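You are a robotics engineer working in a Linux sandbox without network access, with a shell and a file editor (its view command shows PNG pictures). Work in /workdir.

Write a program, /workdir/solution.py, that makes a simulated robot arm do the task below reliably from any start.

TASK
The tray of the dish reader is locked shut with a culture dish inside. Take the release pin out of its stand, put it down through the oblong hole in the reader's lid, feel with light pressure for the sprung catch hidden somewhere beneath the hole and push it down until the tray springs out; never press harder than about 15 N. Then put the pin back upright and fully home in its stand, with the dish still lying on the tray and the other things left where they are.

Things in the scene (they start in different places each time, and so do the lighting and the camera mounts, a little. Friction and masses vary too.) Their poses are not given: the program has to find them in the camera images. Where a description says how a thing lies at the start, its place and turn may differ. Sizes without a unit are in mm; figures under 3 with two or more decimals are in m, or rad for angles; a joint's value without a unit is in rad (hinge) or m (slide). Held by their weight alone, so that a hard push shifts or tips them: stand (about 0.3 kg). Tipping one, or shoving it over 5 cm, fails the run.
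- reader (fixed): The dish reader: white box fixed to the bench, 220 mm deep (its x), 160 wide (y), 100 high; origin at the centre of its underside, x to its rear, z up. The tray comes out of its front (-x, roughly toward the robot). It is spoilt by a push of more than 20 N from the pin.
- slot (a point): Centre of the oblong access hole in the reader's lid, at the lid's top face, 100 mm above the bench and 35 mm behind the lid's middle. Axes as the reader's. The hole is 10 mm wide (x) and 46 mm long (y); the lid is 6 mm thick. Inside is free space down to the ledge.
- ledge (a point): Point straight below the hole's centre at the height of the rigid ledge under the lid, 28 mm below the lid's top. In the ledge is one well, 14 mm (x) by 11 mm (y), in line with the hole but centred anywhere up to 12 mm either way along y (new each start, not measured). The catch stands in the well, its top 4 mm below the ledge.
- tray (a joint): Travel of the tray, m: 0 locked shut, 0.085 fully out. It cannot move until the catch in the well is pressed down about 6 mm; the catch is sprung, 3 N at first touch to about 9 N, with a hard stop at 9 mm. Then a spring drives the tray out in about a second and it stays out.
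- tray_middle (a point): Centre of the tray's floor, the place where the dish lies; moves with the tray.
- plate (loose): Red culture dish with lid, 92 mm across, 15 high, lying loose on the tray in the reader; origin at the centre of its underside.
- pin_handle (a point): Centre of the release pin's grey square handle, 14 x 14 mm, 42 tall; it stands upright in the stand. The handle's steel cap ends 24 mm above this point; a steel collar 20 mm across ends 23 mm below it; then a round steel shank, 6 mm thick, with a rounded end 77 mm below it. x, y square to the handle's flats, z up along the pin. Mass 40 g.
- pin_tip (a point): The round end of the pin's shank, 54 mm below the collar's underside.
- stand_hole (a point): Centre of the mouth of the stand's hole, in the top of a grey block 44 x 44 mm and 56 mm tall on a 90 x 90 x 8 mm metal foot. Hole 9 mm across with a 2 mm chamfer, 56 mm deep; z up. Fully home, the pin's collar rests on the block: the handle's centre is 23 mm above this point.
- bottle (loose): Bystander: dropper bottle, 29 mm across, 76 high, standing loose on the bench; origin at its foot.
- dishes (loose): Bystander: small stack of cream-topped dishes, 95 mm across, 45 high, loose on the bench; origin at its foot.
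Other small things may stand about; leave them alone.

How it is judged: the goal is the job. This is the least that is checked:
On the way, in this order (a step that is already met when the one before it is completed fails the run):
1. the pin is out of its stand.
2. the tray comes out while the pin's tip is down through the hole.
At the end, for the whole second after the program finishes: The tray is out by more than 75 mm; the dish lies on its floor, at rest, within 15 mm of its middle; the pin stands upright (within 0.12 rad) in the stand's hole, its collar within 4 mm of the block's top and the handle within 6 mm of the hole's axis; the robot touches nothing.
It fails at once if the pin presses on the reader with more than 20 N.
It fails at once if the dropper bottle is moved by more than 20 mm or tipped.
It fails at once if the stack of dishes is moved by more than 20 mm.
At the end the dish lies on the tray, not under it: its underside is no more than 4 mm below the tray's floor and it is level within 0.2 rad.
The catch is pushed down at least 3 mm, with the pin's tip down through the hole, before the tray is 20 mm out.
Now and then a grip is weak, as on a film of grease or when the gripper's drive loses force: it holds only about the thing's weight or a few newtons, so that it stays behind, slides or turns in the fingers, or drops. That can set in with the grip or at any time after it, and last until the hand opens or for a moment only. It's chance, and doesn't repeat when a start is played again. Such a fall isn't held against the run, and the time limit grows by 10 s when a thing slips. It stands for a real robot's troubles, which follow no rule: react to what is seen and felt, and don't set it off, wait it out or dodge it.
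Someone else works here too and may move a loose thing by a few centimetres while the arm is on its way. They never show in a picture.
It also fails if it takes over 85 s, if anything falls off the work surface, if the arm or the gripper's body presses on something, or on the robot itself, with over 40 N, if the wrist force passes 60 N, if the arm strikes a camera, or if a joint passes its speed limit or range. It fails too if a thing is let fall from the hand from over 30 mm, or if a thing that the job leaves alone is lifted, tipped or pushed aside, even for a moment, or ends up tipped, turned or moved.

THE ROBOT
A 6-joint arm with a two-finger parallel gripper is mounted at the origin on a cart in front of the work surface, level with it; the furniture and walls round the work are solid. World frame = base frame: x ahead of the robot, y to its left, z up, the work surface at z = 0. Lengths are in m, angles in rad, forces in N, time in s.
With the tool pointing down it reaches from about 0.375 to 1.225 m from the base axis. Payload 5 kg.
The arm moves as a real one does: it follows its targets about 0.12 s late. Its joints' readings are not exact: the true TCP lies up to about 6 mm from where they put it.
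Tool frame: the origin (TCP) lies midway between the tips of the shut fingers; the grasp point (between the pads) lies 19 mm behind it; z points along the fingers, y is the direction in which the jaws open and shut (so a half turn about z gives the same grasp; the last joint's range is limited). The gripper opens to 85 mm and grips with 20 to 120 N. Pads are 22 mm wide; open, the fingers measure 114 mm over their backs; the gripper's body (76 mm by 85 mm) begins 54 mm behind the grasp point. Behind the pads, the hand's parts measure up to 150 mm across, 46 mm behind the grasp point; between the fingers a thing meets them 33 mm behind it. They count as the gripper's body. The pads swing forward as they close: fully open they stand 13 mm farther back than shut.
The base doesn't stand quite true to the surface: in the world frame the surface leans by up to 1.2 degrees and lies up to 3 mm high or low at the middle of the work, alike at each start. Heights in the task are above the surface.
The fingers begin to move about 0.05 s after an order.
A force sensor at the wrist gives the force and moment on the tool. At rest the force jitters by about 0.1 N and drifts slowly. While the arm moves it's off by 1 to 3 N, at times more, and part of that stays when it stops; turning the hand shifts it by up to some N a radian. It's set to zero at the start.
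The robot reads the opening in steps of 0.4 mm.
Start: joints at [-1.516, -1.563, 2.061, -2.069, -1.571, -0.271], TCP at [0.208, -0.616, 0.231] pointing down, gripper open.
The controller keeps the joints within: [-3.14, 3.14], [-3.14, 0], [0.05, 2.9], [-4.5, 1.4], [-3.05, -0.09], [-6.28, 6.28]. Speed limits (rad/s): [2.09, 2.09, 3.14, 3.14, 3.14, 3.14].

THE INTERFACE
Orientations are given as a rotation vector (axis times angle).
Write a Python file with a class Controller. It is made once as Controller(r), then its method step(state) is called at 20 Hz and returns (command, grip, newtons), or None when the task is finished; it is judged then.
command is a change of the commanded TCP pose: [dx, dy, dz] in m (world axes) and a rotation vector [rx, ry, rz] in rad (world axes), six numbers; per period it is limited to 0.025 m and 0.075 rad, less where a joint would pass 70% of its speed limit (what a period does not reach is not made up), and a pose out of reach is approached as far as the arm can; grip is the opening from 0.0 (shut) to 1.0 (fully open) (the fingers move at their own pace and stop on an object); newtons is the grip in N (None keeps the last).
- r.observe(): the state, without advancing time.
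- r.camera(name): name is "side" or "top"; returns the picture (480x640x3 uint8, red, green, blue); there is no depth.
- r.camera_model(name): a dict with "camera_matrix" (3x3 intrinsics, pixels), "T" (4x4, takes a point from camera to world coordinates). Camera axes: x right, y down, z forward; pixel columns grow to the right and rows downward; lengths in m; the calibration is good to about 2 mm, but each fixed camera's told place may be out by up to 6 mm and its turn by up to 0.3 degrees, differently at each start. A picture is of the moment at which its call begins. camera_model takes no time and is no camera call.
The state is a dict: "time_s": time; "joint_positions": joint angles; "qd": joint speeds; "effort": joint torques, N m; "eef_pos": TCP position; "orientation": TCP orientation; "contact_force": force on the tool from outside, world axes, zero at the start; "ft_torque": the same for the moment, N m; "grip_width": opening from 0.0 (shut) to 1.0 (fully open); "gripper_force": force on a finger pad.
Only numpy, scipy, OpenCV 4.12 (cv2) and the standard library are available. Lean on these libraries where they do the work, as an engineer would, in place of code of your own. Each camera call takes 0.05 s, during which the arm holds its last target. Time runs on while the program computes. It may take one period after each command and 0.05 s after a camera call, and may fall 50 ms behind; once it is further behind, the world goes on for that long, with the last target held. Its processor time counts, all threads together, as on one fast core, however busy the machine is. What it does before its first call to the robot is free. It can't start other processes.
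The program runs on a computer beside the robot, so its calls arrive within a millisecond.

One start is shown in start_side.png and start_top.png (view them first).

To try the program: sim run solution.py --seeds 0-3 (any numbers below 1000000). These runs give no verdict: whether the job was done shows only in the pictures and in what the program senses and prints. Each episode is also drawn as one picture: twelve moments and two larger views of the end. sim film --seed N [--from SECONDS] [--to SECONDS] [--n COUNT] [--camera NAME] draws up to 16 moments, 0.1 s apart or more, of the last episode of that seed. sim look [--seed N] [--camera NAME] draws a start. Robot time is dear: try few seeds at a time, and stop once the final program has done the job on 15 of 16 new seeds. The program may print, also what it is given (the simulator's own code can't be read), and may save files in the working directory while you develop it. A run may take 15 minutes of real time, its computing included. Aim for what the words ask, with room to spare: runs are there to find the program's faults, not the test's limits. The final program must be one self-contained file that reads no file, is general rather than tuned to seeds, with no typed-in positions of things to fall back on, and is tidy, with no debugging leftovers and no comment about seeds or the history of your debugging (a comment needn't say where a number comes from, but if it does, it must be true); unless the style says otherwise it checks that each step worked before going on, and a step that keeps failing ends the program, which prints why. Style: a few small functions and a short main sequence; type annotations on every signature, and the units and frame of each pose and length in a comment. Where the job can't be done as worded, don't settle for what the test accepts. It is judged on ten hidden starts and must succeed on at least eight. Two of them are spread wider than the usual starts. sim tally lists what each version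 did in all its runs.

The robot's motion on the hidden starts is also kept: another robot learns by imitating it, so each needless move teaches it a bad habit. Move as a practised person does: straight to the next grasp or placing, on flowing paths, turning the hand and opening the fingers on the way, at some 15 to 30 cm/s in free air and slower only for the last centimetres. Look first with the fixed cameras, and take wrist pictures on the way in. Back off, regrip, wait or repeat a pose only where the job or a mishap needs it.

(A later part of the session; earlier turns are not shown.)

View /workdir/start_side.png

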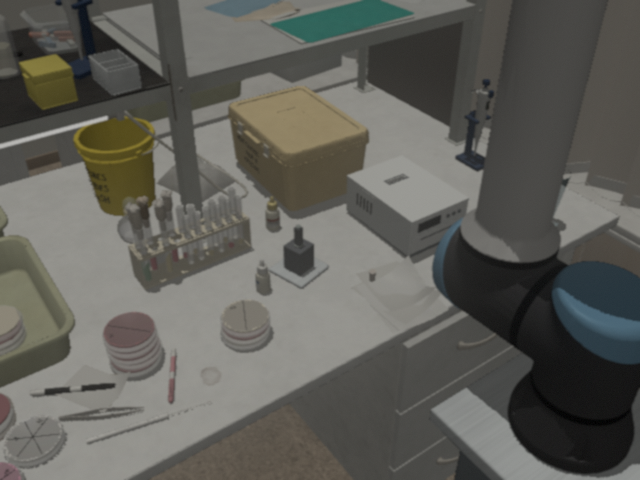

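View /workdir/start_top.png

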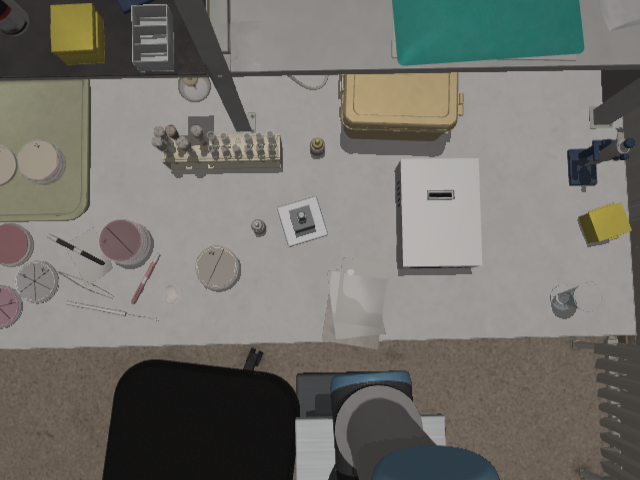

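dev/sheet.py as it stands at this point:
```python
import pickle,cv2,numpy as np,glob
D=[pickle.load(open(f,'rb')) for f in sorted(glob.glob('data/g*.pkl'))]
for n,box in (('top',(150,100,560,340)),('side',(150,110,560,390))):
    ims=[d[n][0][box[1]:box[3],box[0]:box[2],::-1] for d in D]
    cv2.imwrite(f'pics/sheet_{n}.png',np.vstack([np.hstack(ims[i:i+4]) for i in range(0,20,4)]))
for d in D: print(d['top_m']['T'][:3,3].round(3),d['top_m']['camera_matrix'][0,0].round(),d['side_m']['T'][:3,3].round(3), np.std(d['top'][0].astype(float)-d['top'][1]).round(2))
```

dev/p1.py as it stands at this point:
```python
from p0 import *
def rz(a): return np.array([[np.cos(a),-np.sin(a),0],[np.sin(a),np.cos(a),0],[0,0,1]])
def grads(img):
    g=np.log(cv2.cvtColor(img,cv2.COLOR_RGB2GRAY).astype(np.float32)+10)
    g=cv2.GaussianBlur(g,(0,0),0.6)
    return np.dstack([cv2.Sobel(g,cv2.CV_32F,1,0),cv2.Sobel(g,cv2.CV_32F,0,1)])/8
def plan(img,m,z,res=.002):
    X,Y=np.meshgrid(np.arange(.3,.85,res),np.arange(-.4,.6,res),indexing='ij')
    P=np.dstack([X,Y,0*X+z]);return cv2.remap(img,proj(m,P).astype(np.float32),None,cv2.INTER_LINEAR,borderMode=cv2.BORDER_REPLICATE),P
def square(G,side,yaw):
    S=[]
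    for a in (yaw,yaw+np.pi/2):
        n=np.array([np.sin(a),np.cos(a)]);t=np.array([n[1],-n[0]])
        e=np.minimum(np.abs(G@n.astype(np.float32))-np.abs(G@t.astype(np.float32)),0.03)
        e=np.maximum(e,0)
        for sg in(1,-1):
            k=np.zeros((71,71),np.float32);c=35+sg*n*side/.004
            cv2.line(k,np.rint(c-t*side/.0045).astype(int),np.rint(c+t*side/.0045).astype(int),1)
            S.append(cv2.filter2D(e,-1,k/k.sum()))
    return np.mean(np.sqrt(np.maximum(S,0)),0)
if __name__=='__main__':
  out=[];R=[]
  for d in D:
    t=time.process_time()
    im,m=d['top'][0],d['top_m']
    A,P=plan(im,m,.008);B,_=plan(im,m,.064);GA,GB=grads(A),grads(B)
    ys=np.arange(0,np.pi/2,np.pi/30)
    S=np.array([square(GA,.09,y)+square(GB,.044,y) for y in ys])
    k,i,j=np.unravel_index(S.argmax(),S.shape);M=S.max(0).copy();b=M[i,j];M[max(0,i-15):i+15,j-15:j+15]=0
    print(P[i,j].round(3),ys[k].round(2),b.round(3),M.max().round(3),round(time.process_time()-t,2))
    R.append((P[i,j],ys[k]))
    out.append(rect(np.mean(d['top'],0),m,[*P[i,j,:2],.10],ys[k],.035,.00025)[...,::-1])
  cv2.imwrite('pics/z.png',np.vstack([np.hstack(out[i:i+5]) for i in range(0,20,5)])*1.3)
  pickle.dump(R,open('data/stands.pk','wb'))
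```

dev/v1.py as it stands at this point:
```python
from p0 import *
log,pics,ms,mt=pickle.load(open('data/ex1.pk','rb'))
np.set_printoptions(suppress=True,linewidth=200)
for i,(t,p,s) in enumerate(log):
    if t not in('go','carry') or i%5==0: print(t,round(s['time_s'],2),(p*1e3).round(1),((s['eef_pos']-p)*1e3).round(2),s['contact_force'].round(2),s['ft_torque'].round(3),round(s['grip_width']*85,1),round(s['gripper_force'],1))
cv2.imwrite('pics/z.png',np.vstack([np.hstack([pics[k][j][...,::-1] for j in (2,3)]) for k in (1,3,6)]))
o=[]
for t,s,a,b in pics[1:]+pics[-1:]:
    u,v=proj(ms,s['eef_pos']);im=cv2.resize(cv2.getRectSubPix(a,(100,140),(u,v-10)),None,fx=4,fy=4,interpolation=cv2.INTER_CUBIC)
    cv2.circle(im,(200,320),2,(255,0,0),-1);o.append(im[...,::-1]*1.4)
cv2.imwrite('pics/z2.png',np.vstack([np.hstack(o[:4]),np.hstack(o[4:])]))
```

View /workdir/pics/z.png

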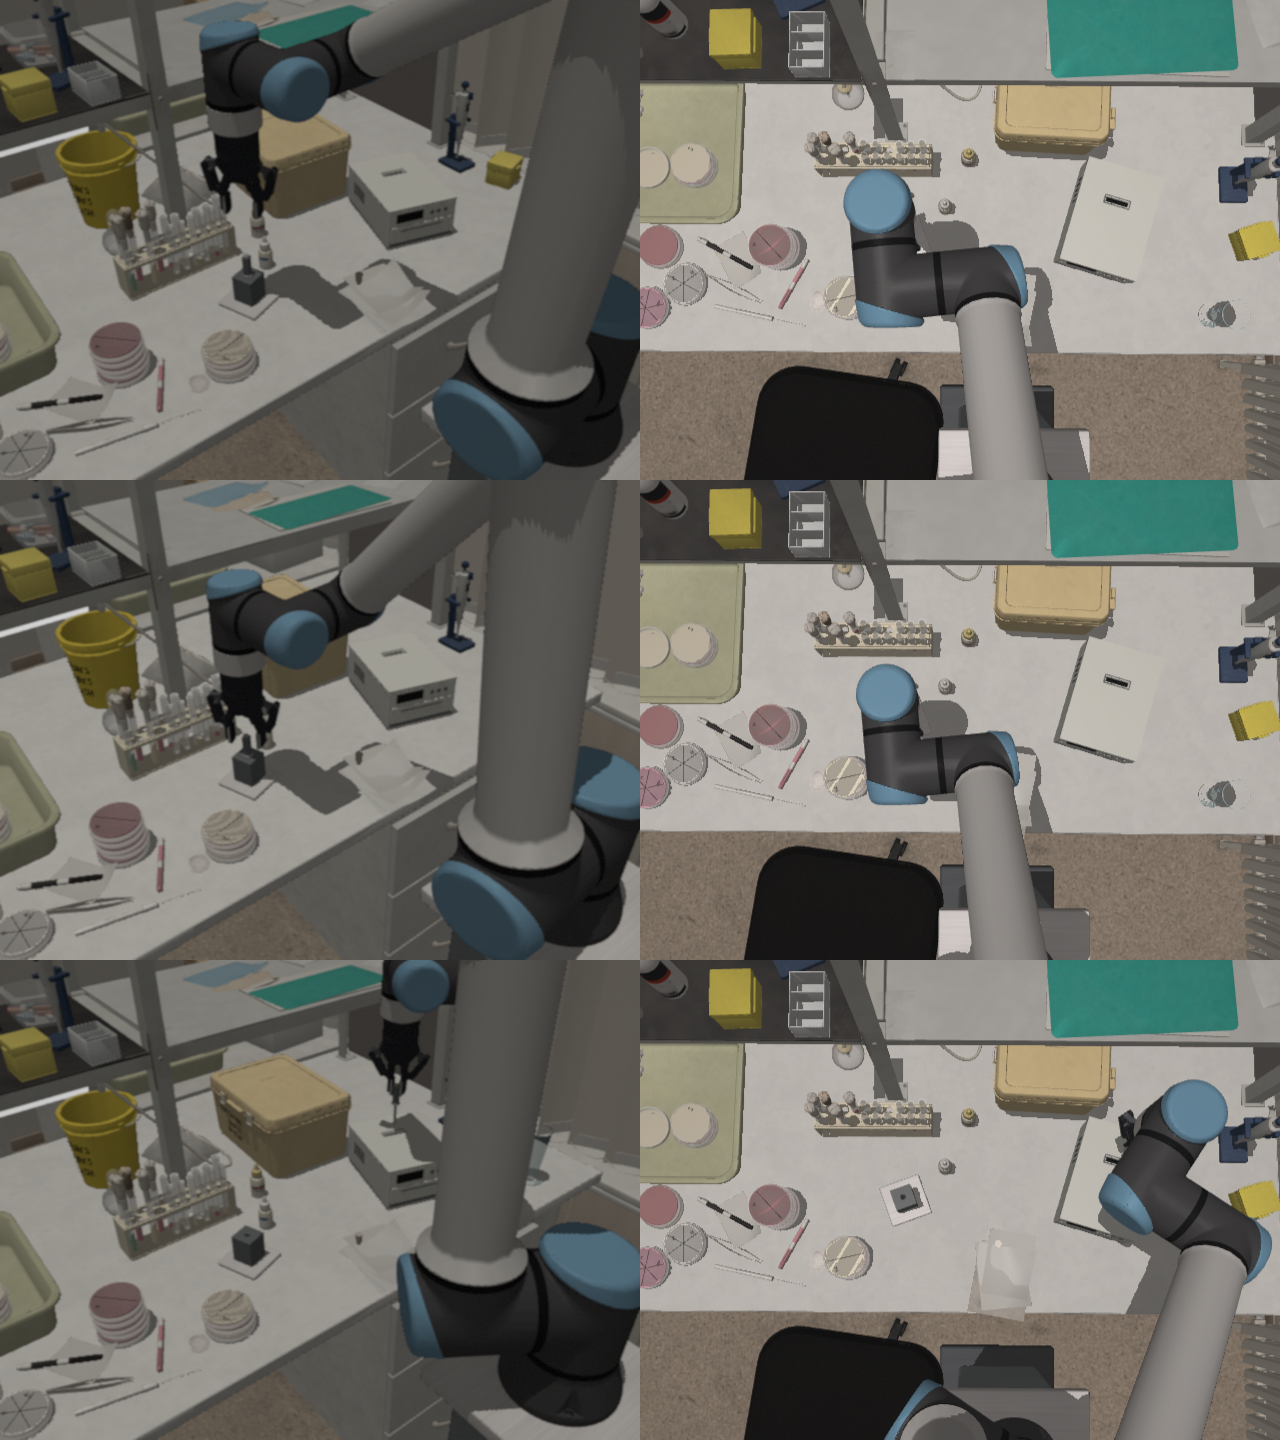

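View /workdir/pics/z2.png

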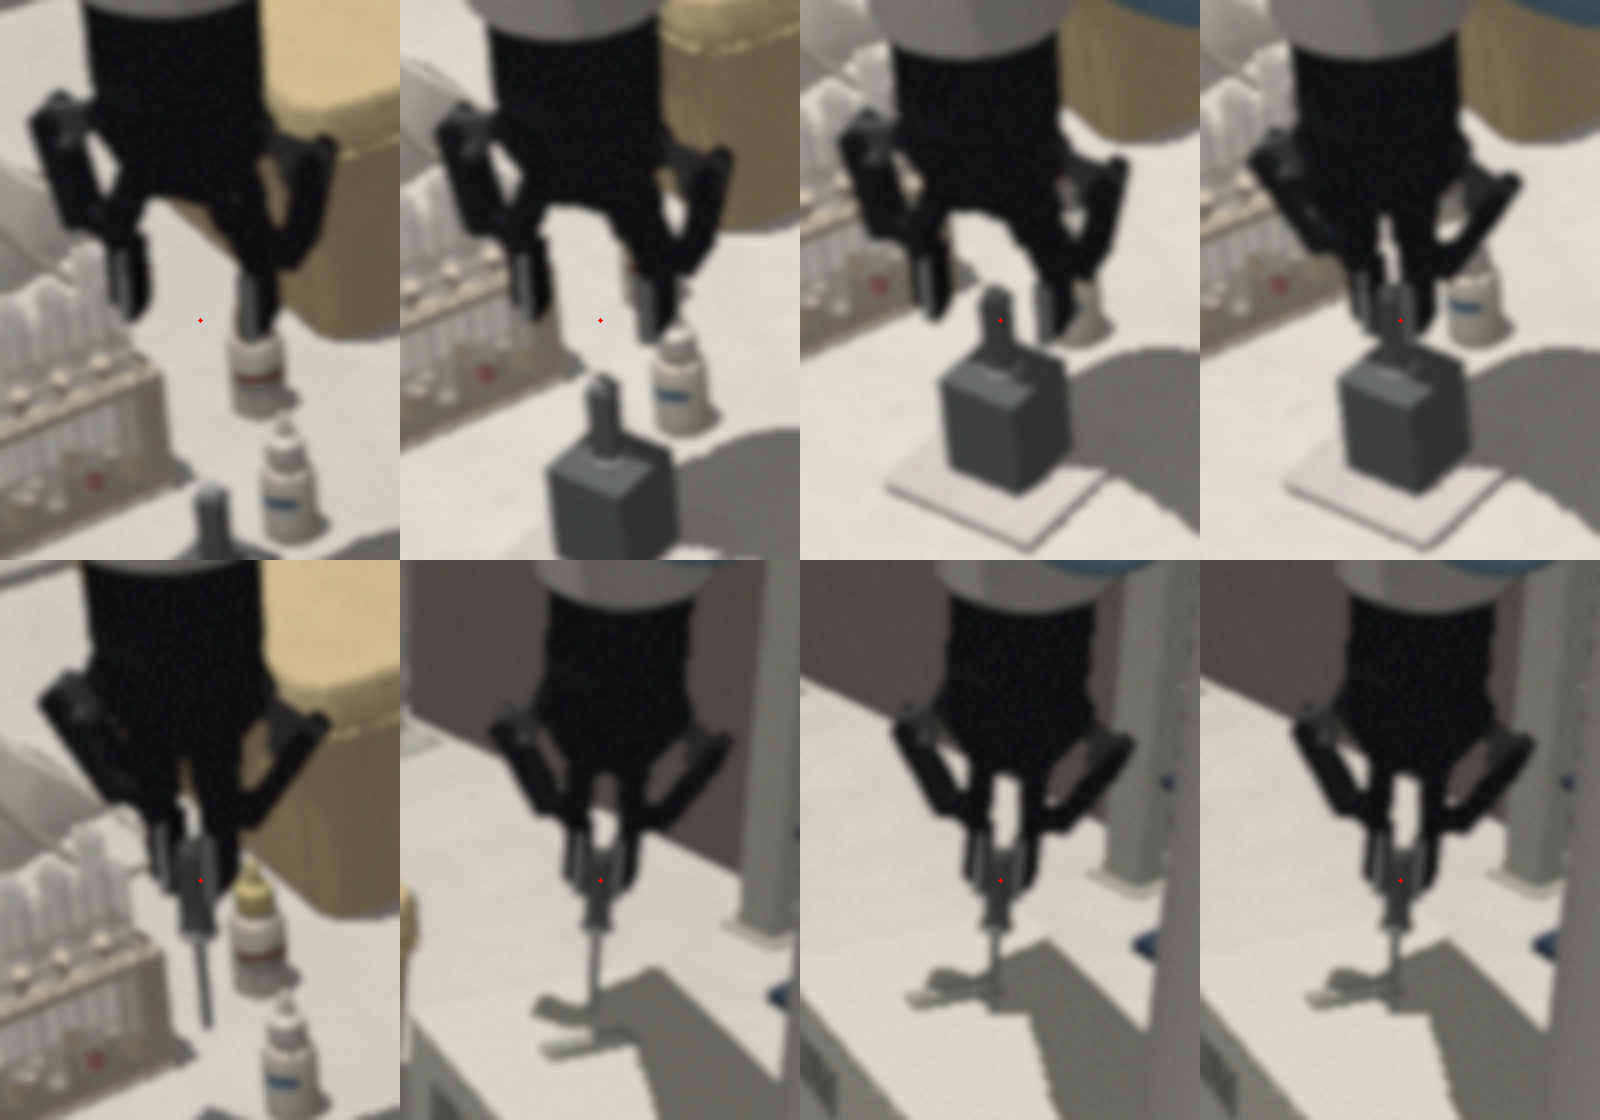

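```bash
cd /workdir; cat > dev/vis.py <<'E'
import cv2, numpy as np
from numpy.lib.stride_tricks import sliding_window_view
from scipy import ndimage, optimize
from scipy.spatial.transform import Rotation
UP=np.array([0,0,1.])
def turn(a): return np.array([[np.cos(a),-np.sin(a),0],[np.sin(a),np.cos(a),0],[0,0,1]])
class View:
    def __init__(s,img,m):
        s.rgb=img;s.K=m['camera_matrix'];s.R=m['T'][:3,:3];s.eye=m['T'][:3,3]
        s.grey=cv2.cvtColor(img.astype(np.float32),cv2.COLOR_RGB2GRAY)
        g=cv2.GaussianBlur(np.log(s.grey+10),(0,0),.6)
        s.gx,s.gy=(cv2.Sobel(g,-1,*d,scale=1/8) for d in((1,0),(0,1)))
        s._e=None
    def pixel(s,P):
        c=(P-s.eye)@s.R@s.K.T;return c[...,:2]/c[...,2:]
    def ray(s,uv): 
        d=s.R@np.linalg.solve(s.K,[*uv,1]);return d/np.linalg.norm(d)
    def point(s,uv,z):
        d=s.ray(uv);return s.eye+d*(z-s.eye[2])/d[2]
    def edges(s):
        if s._e is None:
            a=np.arange(8)*np.pi/8
            A=[np.abs(cv2.addWeighted(s.gx,np.cos(t),s.gy,np.sin(t),0)) for t in a]
            s._e=np.array([cv2.copyMakeBorder(cv2.sqrt(np.clip(A[k]-A[k-4],0,.06)/.06),64,64,64,64,0) for k in range(8)])
        return s._e
def sample(segs,step=.005):
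    P=[];T=[]
    for a,b in segs:
        n=max(1,round(np.linalg.norm(b-a)/step));u=(np.arange(n)+.5)[:,None]/n
        P.append(a+(b-a)*u);T.append(np.tile((b-a)/np.linalg.norm(b-a),(n,1)))
    return np.vstack(P),np.vstack(T)
def box(h,z0,z1,eye,low=True):
    c=np.array([[h,h,0],[-h,h,0],[-h,-h,0],[h,-h,0]]);S=[]
    vis=[(eye-c[i])@(c[i]+c[i-1])>0 and abs((eye-c[i])@(c[i]+c[i-1]))/(2*h)/eye[2]*(z1-z0)>.003 for i in range(4)]
    for i in range(4):
        S.append((c[i-1]+UP*z1,c[i]+UP*z1))
        if vis[i]: S.append((c[i-1]+UP*z0,c[i]+UP*z0))
        if (vis[i] or vis[(i+1)%4]) and z1-z0>.02: S.append((c[i]+UP*z0,c[i]+UP*z1))
    return S
def stand_model(eye,H=.056):
    P,T=sample(box(.022,-H,0,eye+UP*0),.004);Q,U=sample(box(.045,-H-.008,-H,eye),.008)
    q=Q+(eye-Q)*(np.linspace(0,1,8)[:,None,None]*(-Q[:,2]/(eye[2]-Q[:,2]))[:,None])
    ok=~(np.abs(q[...,:2]).max(-1)<.024).any(0)
    return np.vstack([P,Q[ok]]),np.vstack([T,U[ok]])
def project(v,model,pose):
    R=turn(pose[3]);P=model[0]@R.T+pose[:3];uv=v.pixel(P);t=v.pixel(P+1e-3*model[1]@R.T)-uv
    return uv,t[:,::-1]*[1,-1]/np.linalg.norm(t,axis=1,keepdims=True)
def local(v,pose): return (v.eye-pose[:3])@turn(pose[3])
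def search(v,mk,poses,reach):
    W=sliding_window_view(v.edges(),(2*reach+1,)*2,axis=(1,2));best=(-1,None)
    for p in poses:
        uv,n=project(v,mk(local(v,p)),p);k=np.rint(np.arctan2(n[:,1],n[:,0])*8/np.pi).astype(int)%8
        ij=np.clip(np.rint(uv).astype(int),0,[639,479])+64-reach
        _,sc,_,at=cv2.minMaxLoc(W[k,ij[:,1],ij[:,0]].mean(0))
        if sc>best[0]: best=(sc,np.r_[v.point(v.pixel(p[:3])+at-reach,p[2]),p[3]])
    return best
def strength(v,model,pose):
    uv,n=project(v,model,pose);c=uv.T[::-1]
    g=ndimage.map_coordinates(v.gx,c,order=1)*n[:,0]+ndimage.map_coordinates(v.gy,c,order=1)*n[:,1]
    return np.sqrt(np.abs(g)+.002).mean()
def refine(v,mk,pose):
    m=mk(local(v,pose));S=np.array([[.002,0,0,0],[0,.002,0,0],[0,0,0,.06]])
    r=optimize.minimize(lambda x:-strength(v,m,pose+x@S),np.zeros(3),method='Nelder-Mead',options=dict(initial_simplex=np.vstack([np.zeros(3),np.eye(3)]),xatol=.05,fatol=1))
    return -r.fun,pose+r.x@S
E
cat > dev/p2.py <<'E'
from vis import *
import pickle,glob,time
np.set_printoptions(suppress=True,linewidth=200,precision=3)
D=[pickle.load(open(f,'rb')) for f in sorted(glob.glob('data/g*.pkl'))]
R=pickle.load(open('data/stands.pk','rb'));o=[];A=[]
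def tri(vs,ps):
    M=[np.eye(3)-np.outer(d,d) for d in[(p-v.eye)/np.linalg.norm(p-v.eye) for v,p in zip(vs,ps)]]
    x=np.linalg.solve(sum(M),sum(m@p for m,p in zip(M,ps)));return x,np.linalg.norm(M[0]@(x-ps[0]))*2
for d,(p,y) in zip(D,R):
    t=time.process_time()
    T=View(d['top'][0],d['top_m']);S=View(d['side'][0],d['side_m'])
    s1,a=search(T,stand_model,[np.r_[p[:2],.064,w] for w in np.arange(0,1.57,.157)],25);_,a=refine(T,stand_model,a)
    t1=time.process_time()
    s2,b=search(S,stand_model,[a+[0,0,0,w] for w in np.arange(0,1.57,.157)],35);_,b=refine(S,stand_model,b)
    t2=time.process_time()
    Hs=[.048,.052,.054,.056,.058,.06];h=[refine(S,lambda e:stand_model(e,H),b)[0] for H in Hs]
    x,gap=tri([T,S],[a[:3],b[:3]]);A.append(np.r_[x,(b-a)[:2]])
    print(round(s1,2),round(s2,2),a,((b-a)*1e3).round(1),round(x[2]*1e3,1),round(gap*1e3,1),Hs[np.argmax(h)],round(t1-t,2),round(t2-t1,2))
    for v,q in((T,a),(S,b)):
        c=v.pixel(q[:3]-UP*.015);im=cv2.resize(cv2.getRectSubPix(v.rgb,(80,80),tuple(c)),None,fx=4,fy=4,interpolation=cv2.INTER_CUBIC)
        for u in project(v,stand_model(local(v,q)),q)[0]: cv2.circle(im,np.rint((u-c)*4+159.5).astype(int),1,(255,0,0),-1)
        o.append(im[...,::-1])
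cv2.imwrite('pics/z.png',np.vstack([np.hstack(o[i:i+6]) for i in range(0,24,6)]))
A=np.array(A);print(A.mean(0)*1e3,A.std(0)*1e3)
E
python3 dev/p2.py
```

View /workdir/pics/z.png

```text
0.8 0.86 [0.556 0.234 0.064 0.349] [-19.9  11.4   0.   25.3] 45.3 2.1 0.054 0.04 0.03
0.86 0.85 [0.456 0.29  0.064 1.402] [ -0.   -7.4   0.  -16.4] 68.2 5.9 0.054 0.03 0.02
0.79 0.82 [ 0.586  0.206  0.064 -0.026] [ -2.7  10.3   0.  -24.3] 56.6 6.6 0.054 0.02 0.02
0.79 0.84 [ 0.488  0.11   0.064 -0.073] [ 6.3  0.1  0.  -4.7] 67.9 4.0 0.054 0.02 0.02
0.71 0.82 [ 0.436  0.133  0.064 -0.077] [ 1.8  3.7  0.  10.4] 63.2 4.0 0.054 0.02 0.01
0.71 0.84 [ 0.608  0.058  0.064 -0.05 ] [  0.3   1.2   0.  -16.4] 63.6 1.1 0.054 0.03 0.02
0.71 0.82 [0.431 0.115 0.064 1.081] [  4.1   1.6  -0.  -24.9] 65.7 3.9 0.054 0.02 0.02
0.78 0.84 [0.503 0.136 0.064 1.328] [ 0.2  7.6  0.  -0.8] 60.3 6.2 0.054 0.02 0.01
0.75 0.79 [0.501 0.112 0.064 1.249] [ 0.9 -5.6 -0.   1.6] 67.7 3.7 0.054 0.02 0.01
0.82 0.83 [0.577 0.056 0.064 1.035] [-16.2  17.1   0.   12.3] 44.7 3.3 0.054 0.02 0.01
0.77 0.79 [0.478 0.238 0.064 0.047] [-6.2  6.8 -0.  38.9] 56.3 1.6 0.054 0.02 0.01
0.78 0.66 [0.567 0.05  0.064 0.143] [17.1  4.3  0.  42.6] 72.0 13.9 0.054 0.02 0.01
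0.73 0.82 [0.546 0.172 0.064 1.109] [-1.   4.8  0.  38.8] 60.7 3.1 0.054 0.02 0.01
0.78 0.77 [0.635 0.041 0.064 1.106] [-11.7   3.3   0.  -11.3] 55.5 4.7 0.054 0.02 0.02
0.78 0.88 [0.54  0.302 0.064 0.179] [  0.2  -0.7  -0.  -18.2] 64.6 0.4 0.054 0.02 0.01
0.75 0.8 [ 0.458  0.262  0.064 -0.003] [-7.6  1.4  0.  45.1] 58.0 3.6 0.052 0.02 0.02
0.85 0.85 [0.543 0.136 0.064 1.292] [  7.    2.    0.  -89.2] 67.3 5.9 0.054 0.02 0.01
0.79 0.84 [0.512 0.093 0.064 1.224] [  5.6  -4.9   0.  -75.9] 70.1 0.4 0.056 0.02 0.01
0.74 0.84 [0.47  0.152 0.064 0.402] [-5.2  1.3  0.  37. ] 59.9 2.2 0.054 0.02 0.02
0.77 0.82 [0.551 0.22  0.064 1.411] [-0.4 -0.2  0.  80.7] 63.8 0.4 0.054 0.02 0.01
[522.82  156.631  61.565  -1.366   2.897] [56.978 78.631  7.182  8.125  5.702]
```

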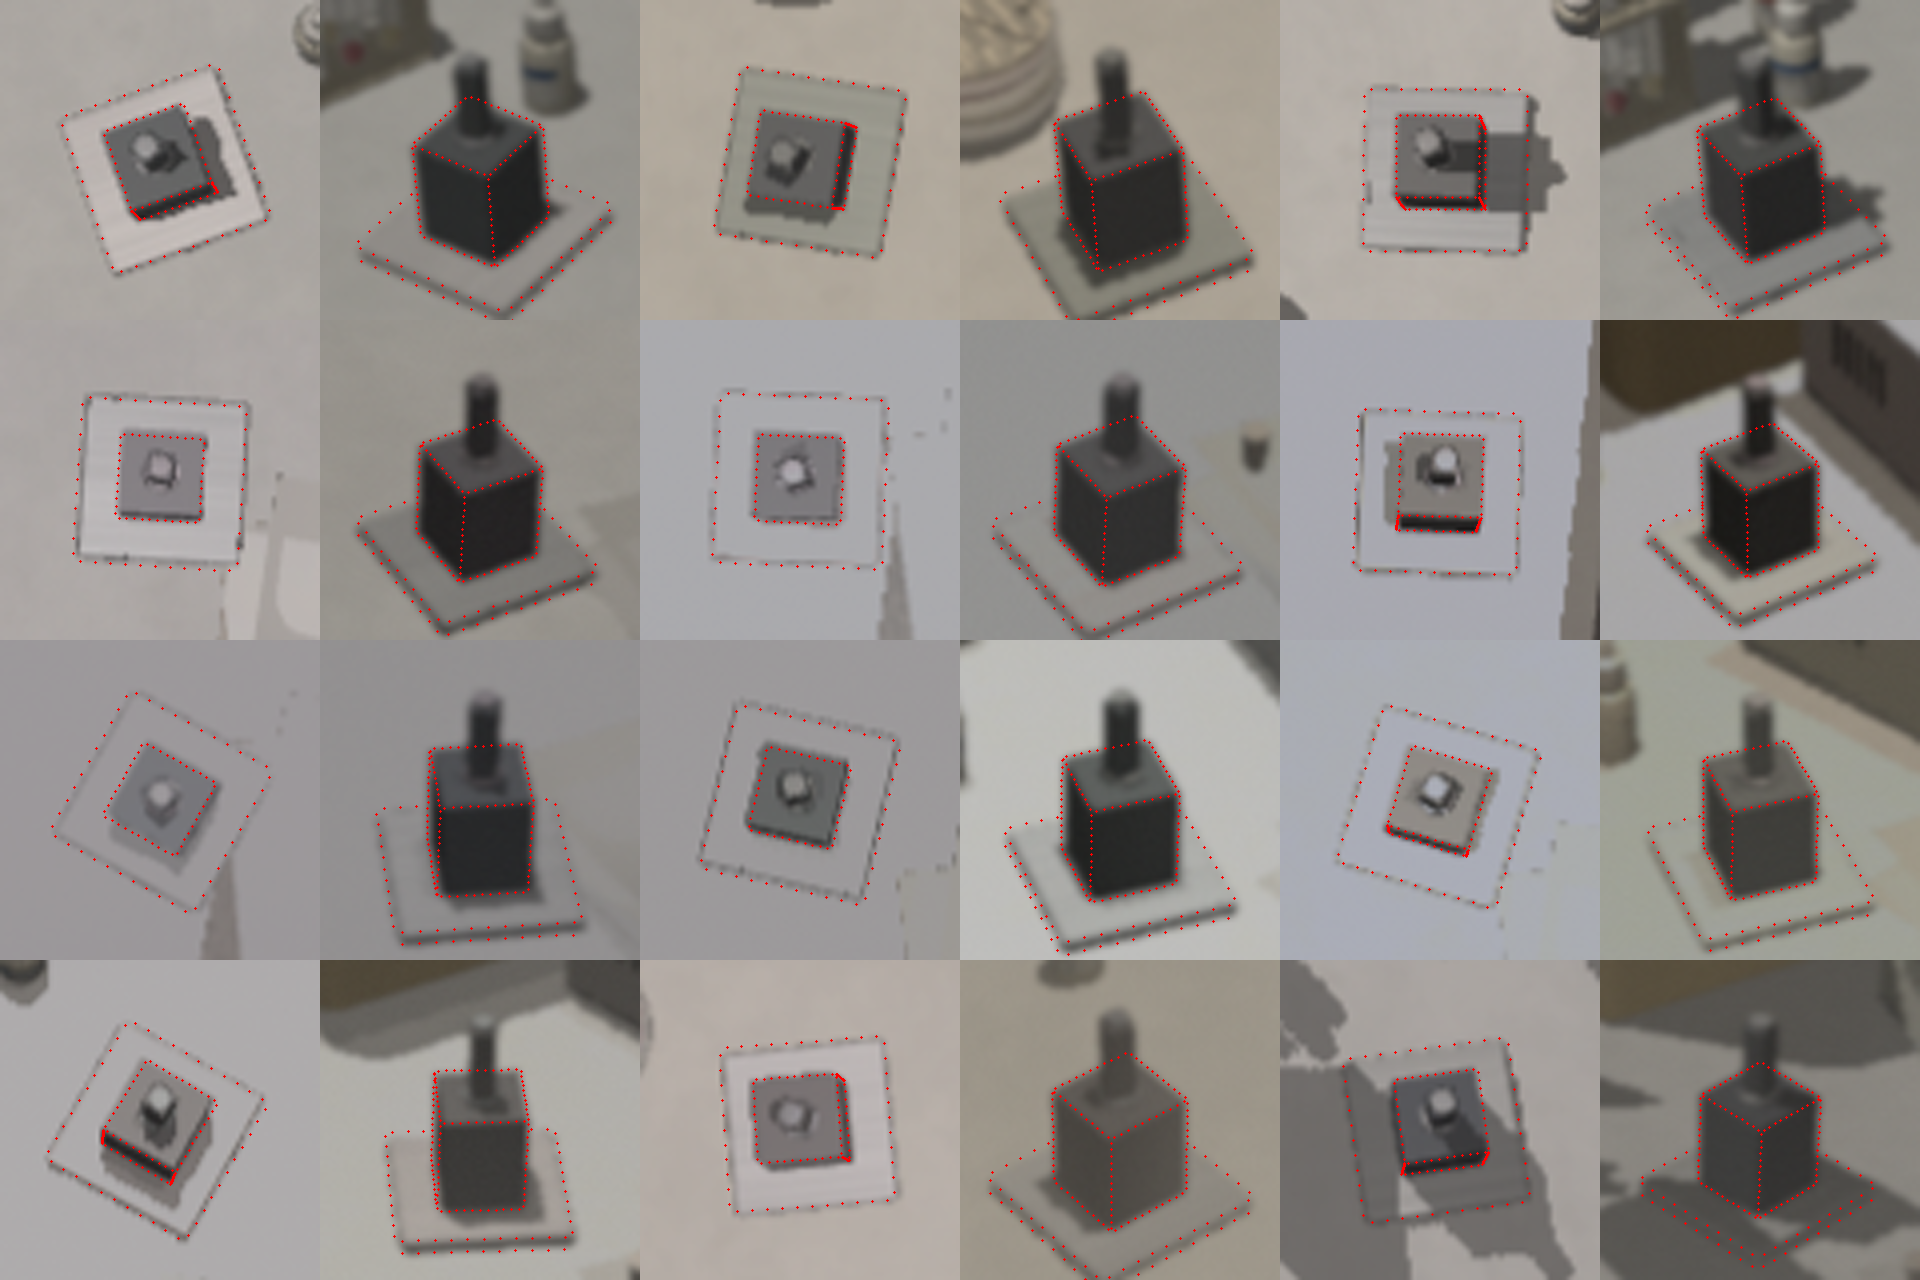

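```bash
cd /workdir; cat > dev/p3.py <<'E'
from vis import *
import pickle,glob,time
np.set_printoptions(suppress=True,linewidth=200,precision=3)
D=[pickle.load(open(f,'rb')) for f in sorted(glob.glob('data/g*.pkl'))]
R=pickle.load(open('data/stands.pk','rb'));o=[]
for d,(p,y) in zip(D,R):
    T=View(d['top'][0],d['top_m']);S=View(d['side'][0],d['side_m'])
    s1,a=search(T,stand_model,[np.r_[p[:2],.064,w] for w in np.arange(0,1.57,.157)],25);_,a=refine(T,stand_model,a)
    s2,b=search(S,stand_model,[a+[0,0,0,w] for w in np.arange(0,1.57,.157)],35);_,b=refine(S,stand_model,b)
    az=np.arctan2(*(b[:2]-S.eye[:2])[::-1]);lat=np.array([-np.sin(az),np.cos(az),0])
    xs=np.arange(-.016,.0161,.0005);zs=np.arange(.026,.036,.002)
    uv=S.pixel(b[:3]+xs[:,None,None]*lat+zs[:,None]*UP);pr=ndimage.map_coordinates(S.grey,[uv[...,1],uv[...,0]],order=3).mean(1)
    g=np.gradient(pr);l=np.average(xs[:32],weights=np.maximum(-g[:32]+.3*g[:32].min(),0));r=np.average(xs[32:],weights=np.maximum(g[32:]-.3*g[32:].max(),0))
    rel=(np.degrees(b[3]-az)+45)%90-45
    print('width %.1f centre %.1f  predicted by stand %.1f  rel %.0f  standyaw %.0f az %.0f'%((r-l)*1e3,(r+l)*500,14*(np.cos(np.radians(rel))+abs(np.sin(np.radians(rel)))),rel,(np.degrees(b[3])+45)%90-45,np.degrees(az)))
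    for v,q in((T,a),(S,b)):
        c=v.pixel(q[:3]+UP*.025);im=cv2.resize(cv2.getRectSubPix(v.grey,(18,32),tuple(c)),None,fx=10,fy=10,interpolation=cv2.INTER_CUBIC)
        im=np.log(np.maximum(im,1)+5) if v is S else im
        o.append(cv2.normalize(im,None,0,255,cv2.NORM_MINMAX))
cv2.imwrite('pics/z.png',np.vstack([np.hstack(o[i:i+10]) for i in range(0,40,10)]).astype(np.uint8))
log,pics,ms,mt=pickle.load(open('data/ex1.pk','rb'))
def fk(q):
    T=np.eye(4);out=[]
    for th,d,a,al in zip(q,[.1807,0,0,.17415,.11985,.11655],[0,-.6127,-.57155,0,0,0],[np.pi/2,0,0,np.pi/2,-np.pi/2,0]):
        c,s,ca,sa=np.cos(th),np.sin(th),np.cos(al),np.sin(al)
        T=T@np.array([[c,-s*ca,s*sa,a*c],[s,c*ca,-c*sa,a*s],[0,sa,ca,d],[0,0,0,1]]);out.append(T[:3,3])
    return out
for t,s,a,b in pics:
    T=View(b,mt);f=b.astype(int);m=((f[...,2]-f[...,0]>.25*f[...,2])&(f[...,2]>70)).astype(np.uint8)
    n,lab,st,ce=cv2.connectedComponentsWithStats(m);u=T.pixel(s['eef_pos']+UP*.44);k=np.argmin(np.linalg.norm(ce-u,axis=1))
    print(t,s['eef_pos'],fk(s['joint_positions'])[4],st[k],[((T.point(ce[k],s['eef_pos'][2]+h)-s['eef_pos'])[:2]*1e3).round(1) for h in (.35,.38,.41)])
E
python3 dev/p3.py
```

View /workdir/pics/z.png

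```text
width 15.3 centre 1.1  predicted by stand 19.7  rel -39  standyaw 21 az -29
width 13.1 centre 0.6  predicted by stand 17.9  rel 20  standyaw -11 az -31
width 14.4 centre -1.6  predicted by stand 18.8  rel 27  standyaw -3 az -30
width 15.2 centre 1.2  predicted by stand 19.3  rel 32  standyaw -4 az -37
width 16.7 centre 1.2  predicted by stand 19.5  rel 34  standyaw -4 az -38
width 14.9 centre 0.6  predicted by stand 19.3  rel 32  standyaw -4 az -36
width 14.2 centre -0.3  predicted by stand 16.0  rel 9  standyaw -29 az -39
width 16.5 centre 0.0  predicted by stand 18.0  rel 20  standyaw -14 az -34
width 14.1 centre 1.3  predicted by stand 17.9  rel 20  standyaw -18 az -38
width 12.2 centre 0.1  predicted by stand 15.4  rel 6  standyaw -30 az -36
width 15.9 centre 1.0  predicted by stand 19.6  rel 38  standyaw 5 az -33
width 17.2 centre 1.2  predicted by stand 19.8  rel -43  standyaw 11 az -37
width 13.7 centre -0.4  predicted by stand 15.9  rel 8  standyaw -24 az -33
width 14.1 centre -0.5  predicted by stand 15.9  rel 9  standyaw -27 az -36
width 15.6 centre 0.7  predicted by stand 19.6  rel 37  standyaw 9 az -28
width 16.1 centre 0.6  predicted by stand 19.4  rel 33  standyaw 2 az -31
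width 15.1 centre 0.1  predicted by stand 16.9  rel 14  standyaw -21 az -35
width 14.9 centre 0.5  predicted by stand 16.7  rel 12  standyaw -24 az -37
width 15.1 centre 1.2  predicted by stand 19.0  rel -29  standyaw 25 az -36
width 18.0 centre 0.4  predicted by stand 18.8  rel 27  standyaw -5 az -31
start [ 0.208 -0.616  0.231] [-0.208  0.616  0.52 ] [636 172   4   4  16] [array([375.9, 328. ]), array([369.5, 343.4]), array([363.2, 358.7])]
hover [0.552 0.236 0.19 ] [-0.552 -0.236  0.479] [ 204  170   67   64 3410] [array([ 0.2, -3.6]), array([-4.7, -7.3]), array([ -9.6, -11. ])]
low [0.552 0.236 0.13 ] [-0.552 -0.236  0.419] [ 211  178   63   60 2982] [array([ 0.4, -3.5]), array([-4.1, -6.9]), array([ -8.7, -10.4])]
round [0.552 0.236 0.078] [-0.552 -0.236  0.367] [ 216  185   60   57 2670] [array([ 0.7, -3.4]), array([-3.6, -6.7]), array([ -8., -10.])]
closed [0.552 0.236 0.078] [-0.552 -0.236  0.367] [ 216  185   60   57 2670] [array([ 0.7, -3.4]), array([-3.7, -6.7]), array([ -8., -10.])]
lift [0.552 0.236 0.2  ] [-0.552 -0.236  0.489] [ 203  168   68   65 3490] [array([ 0. , -3.7]), array([-4.9, -7.4]), array([ -9.9, -11.1])]
slot [ 0.626 -0.202  0.19 ] [-0.626  0.202  0.479] [ 521  120   87   82 3807] [array([-10.5,  -1.9]), array([-17.6,   9.7]), array([-24.8,  21.4])]
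touch [ 0.596 -0.202  0.171] [-0.596  0.202  0.46 ] [598 175   5   5  16] [array([ -3.9, -63.3]), array([-10.1, -49.8]), array([-16.3, -36.3])]
```

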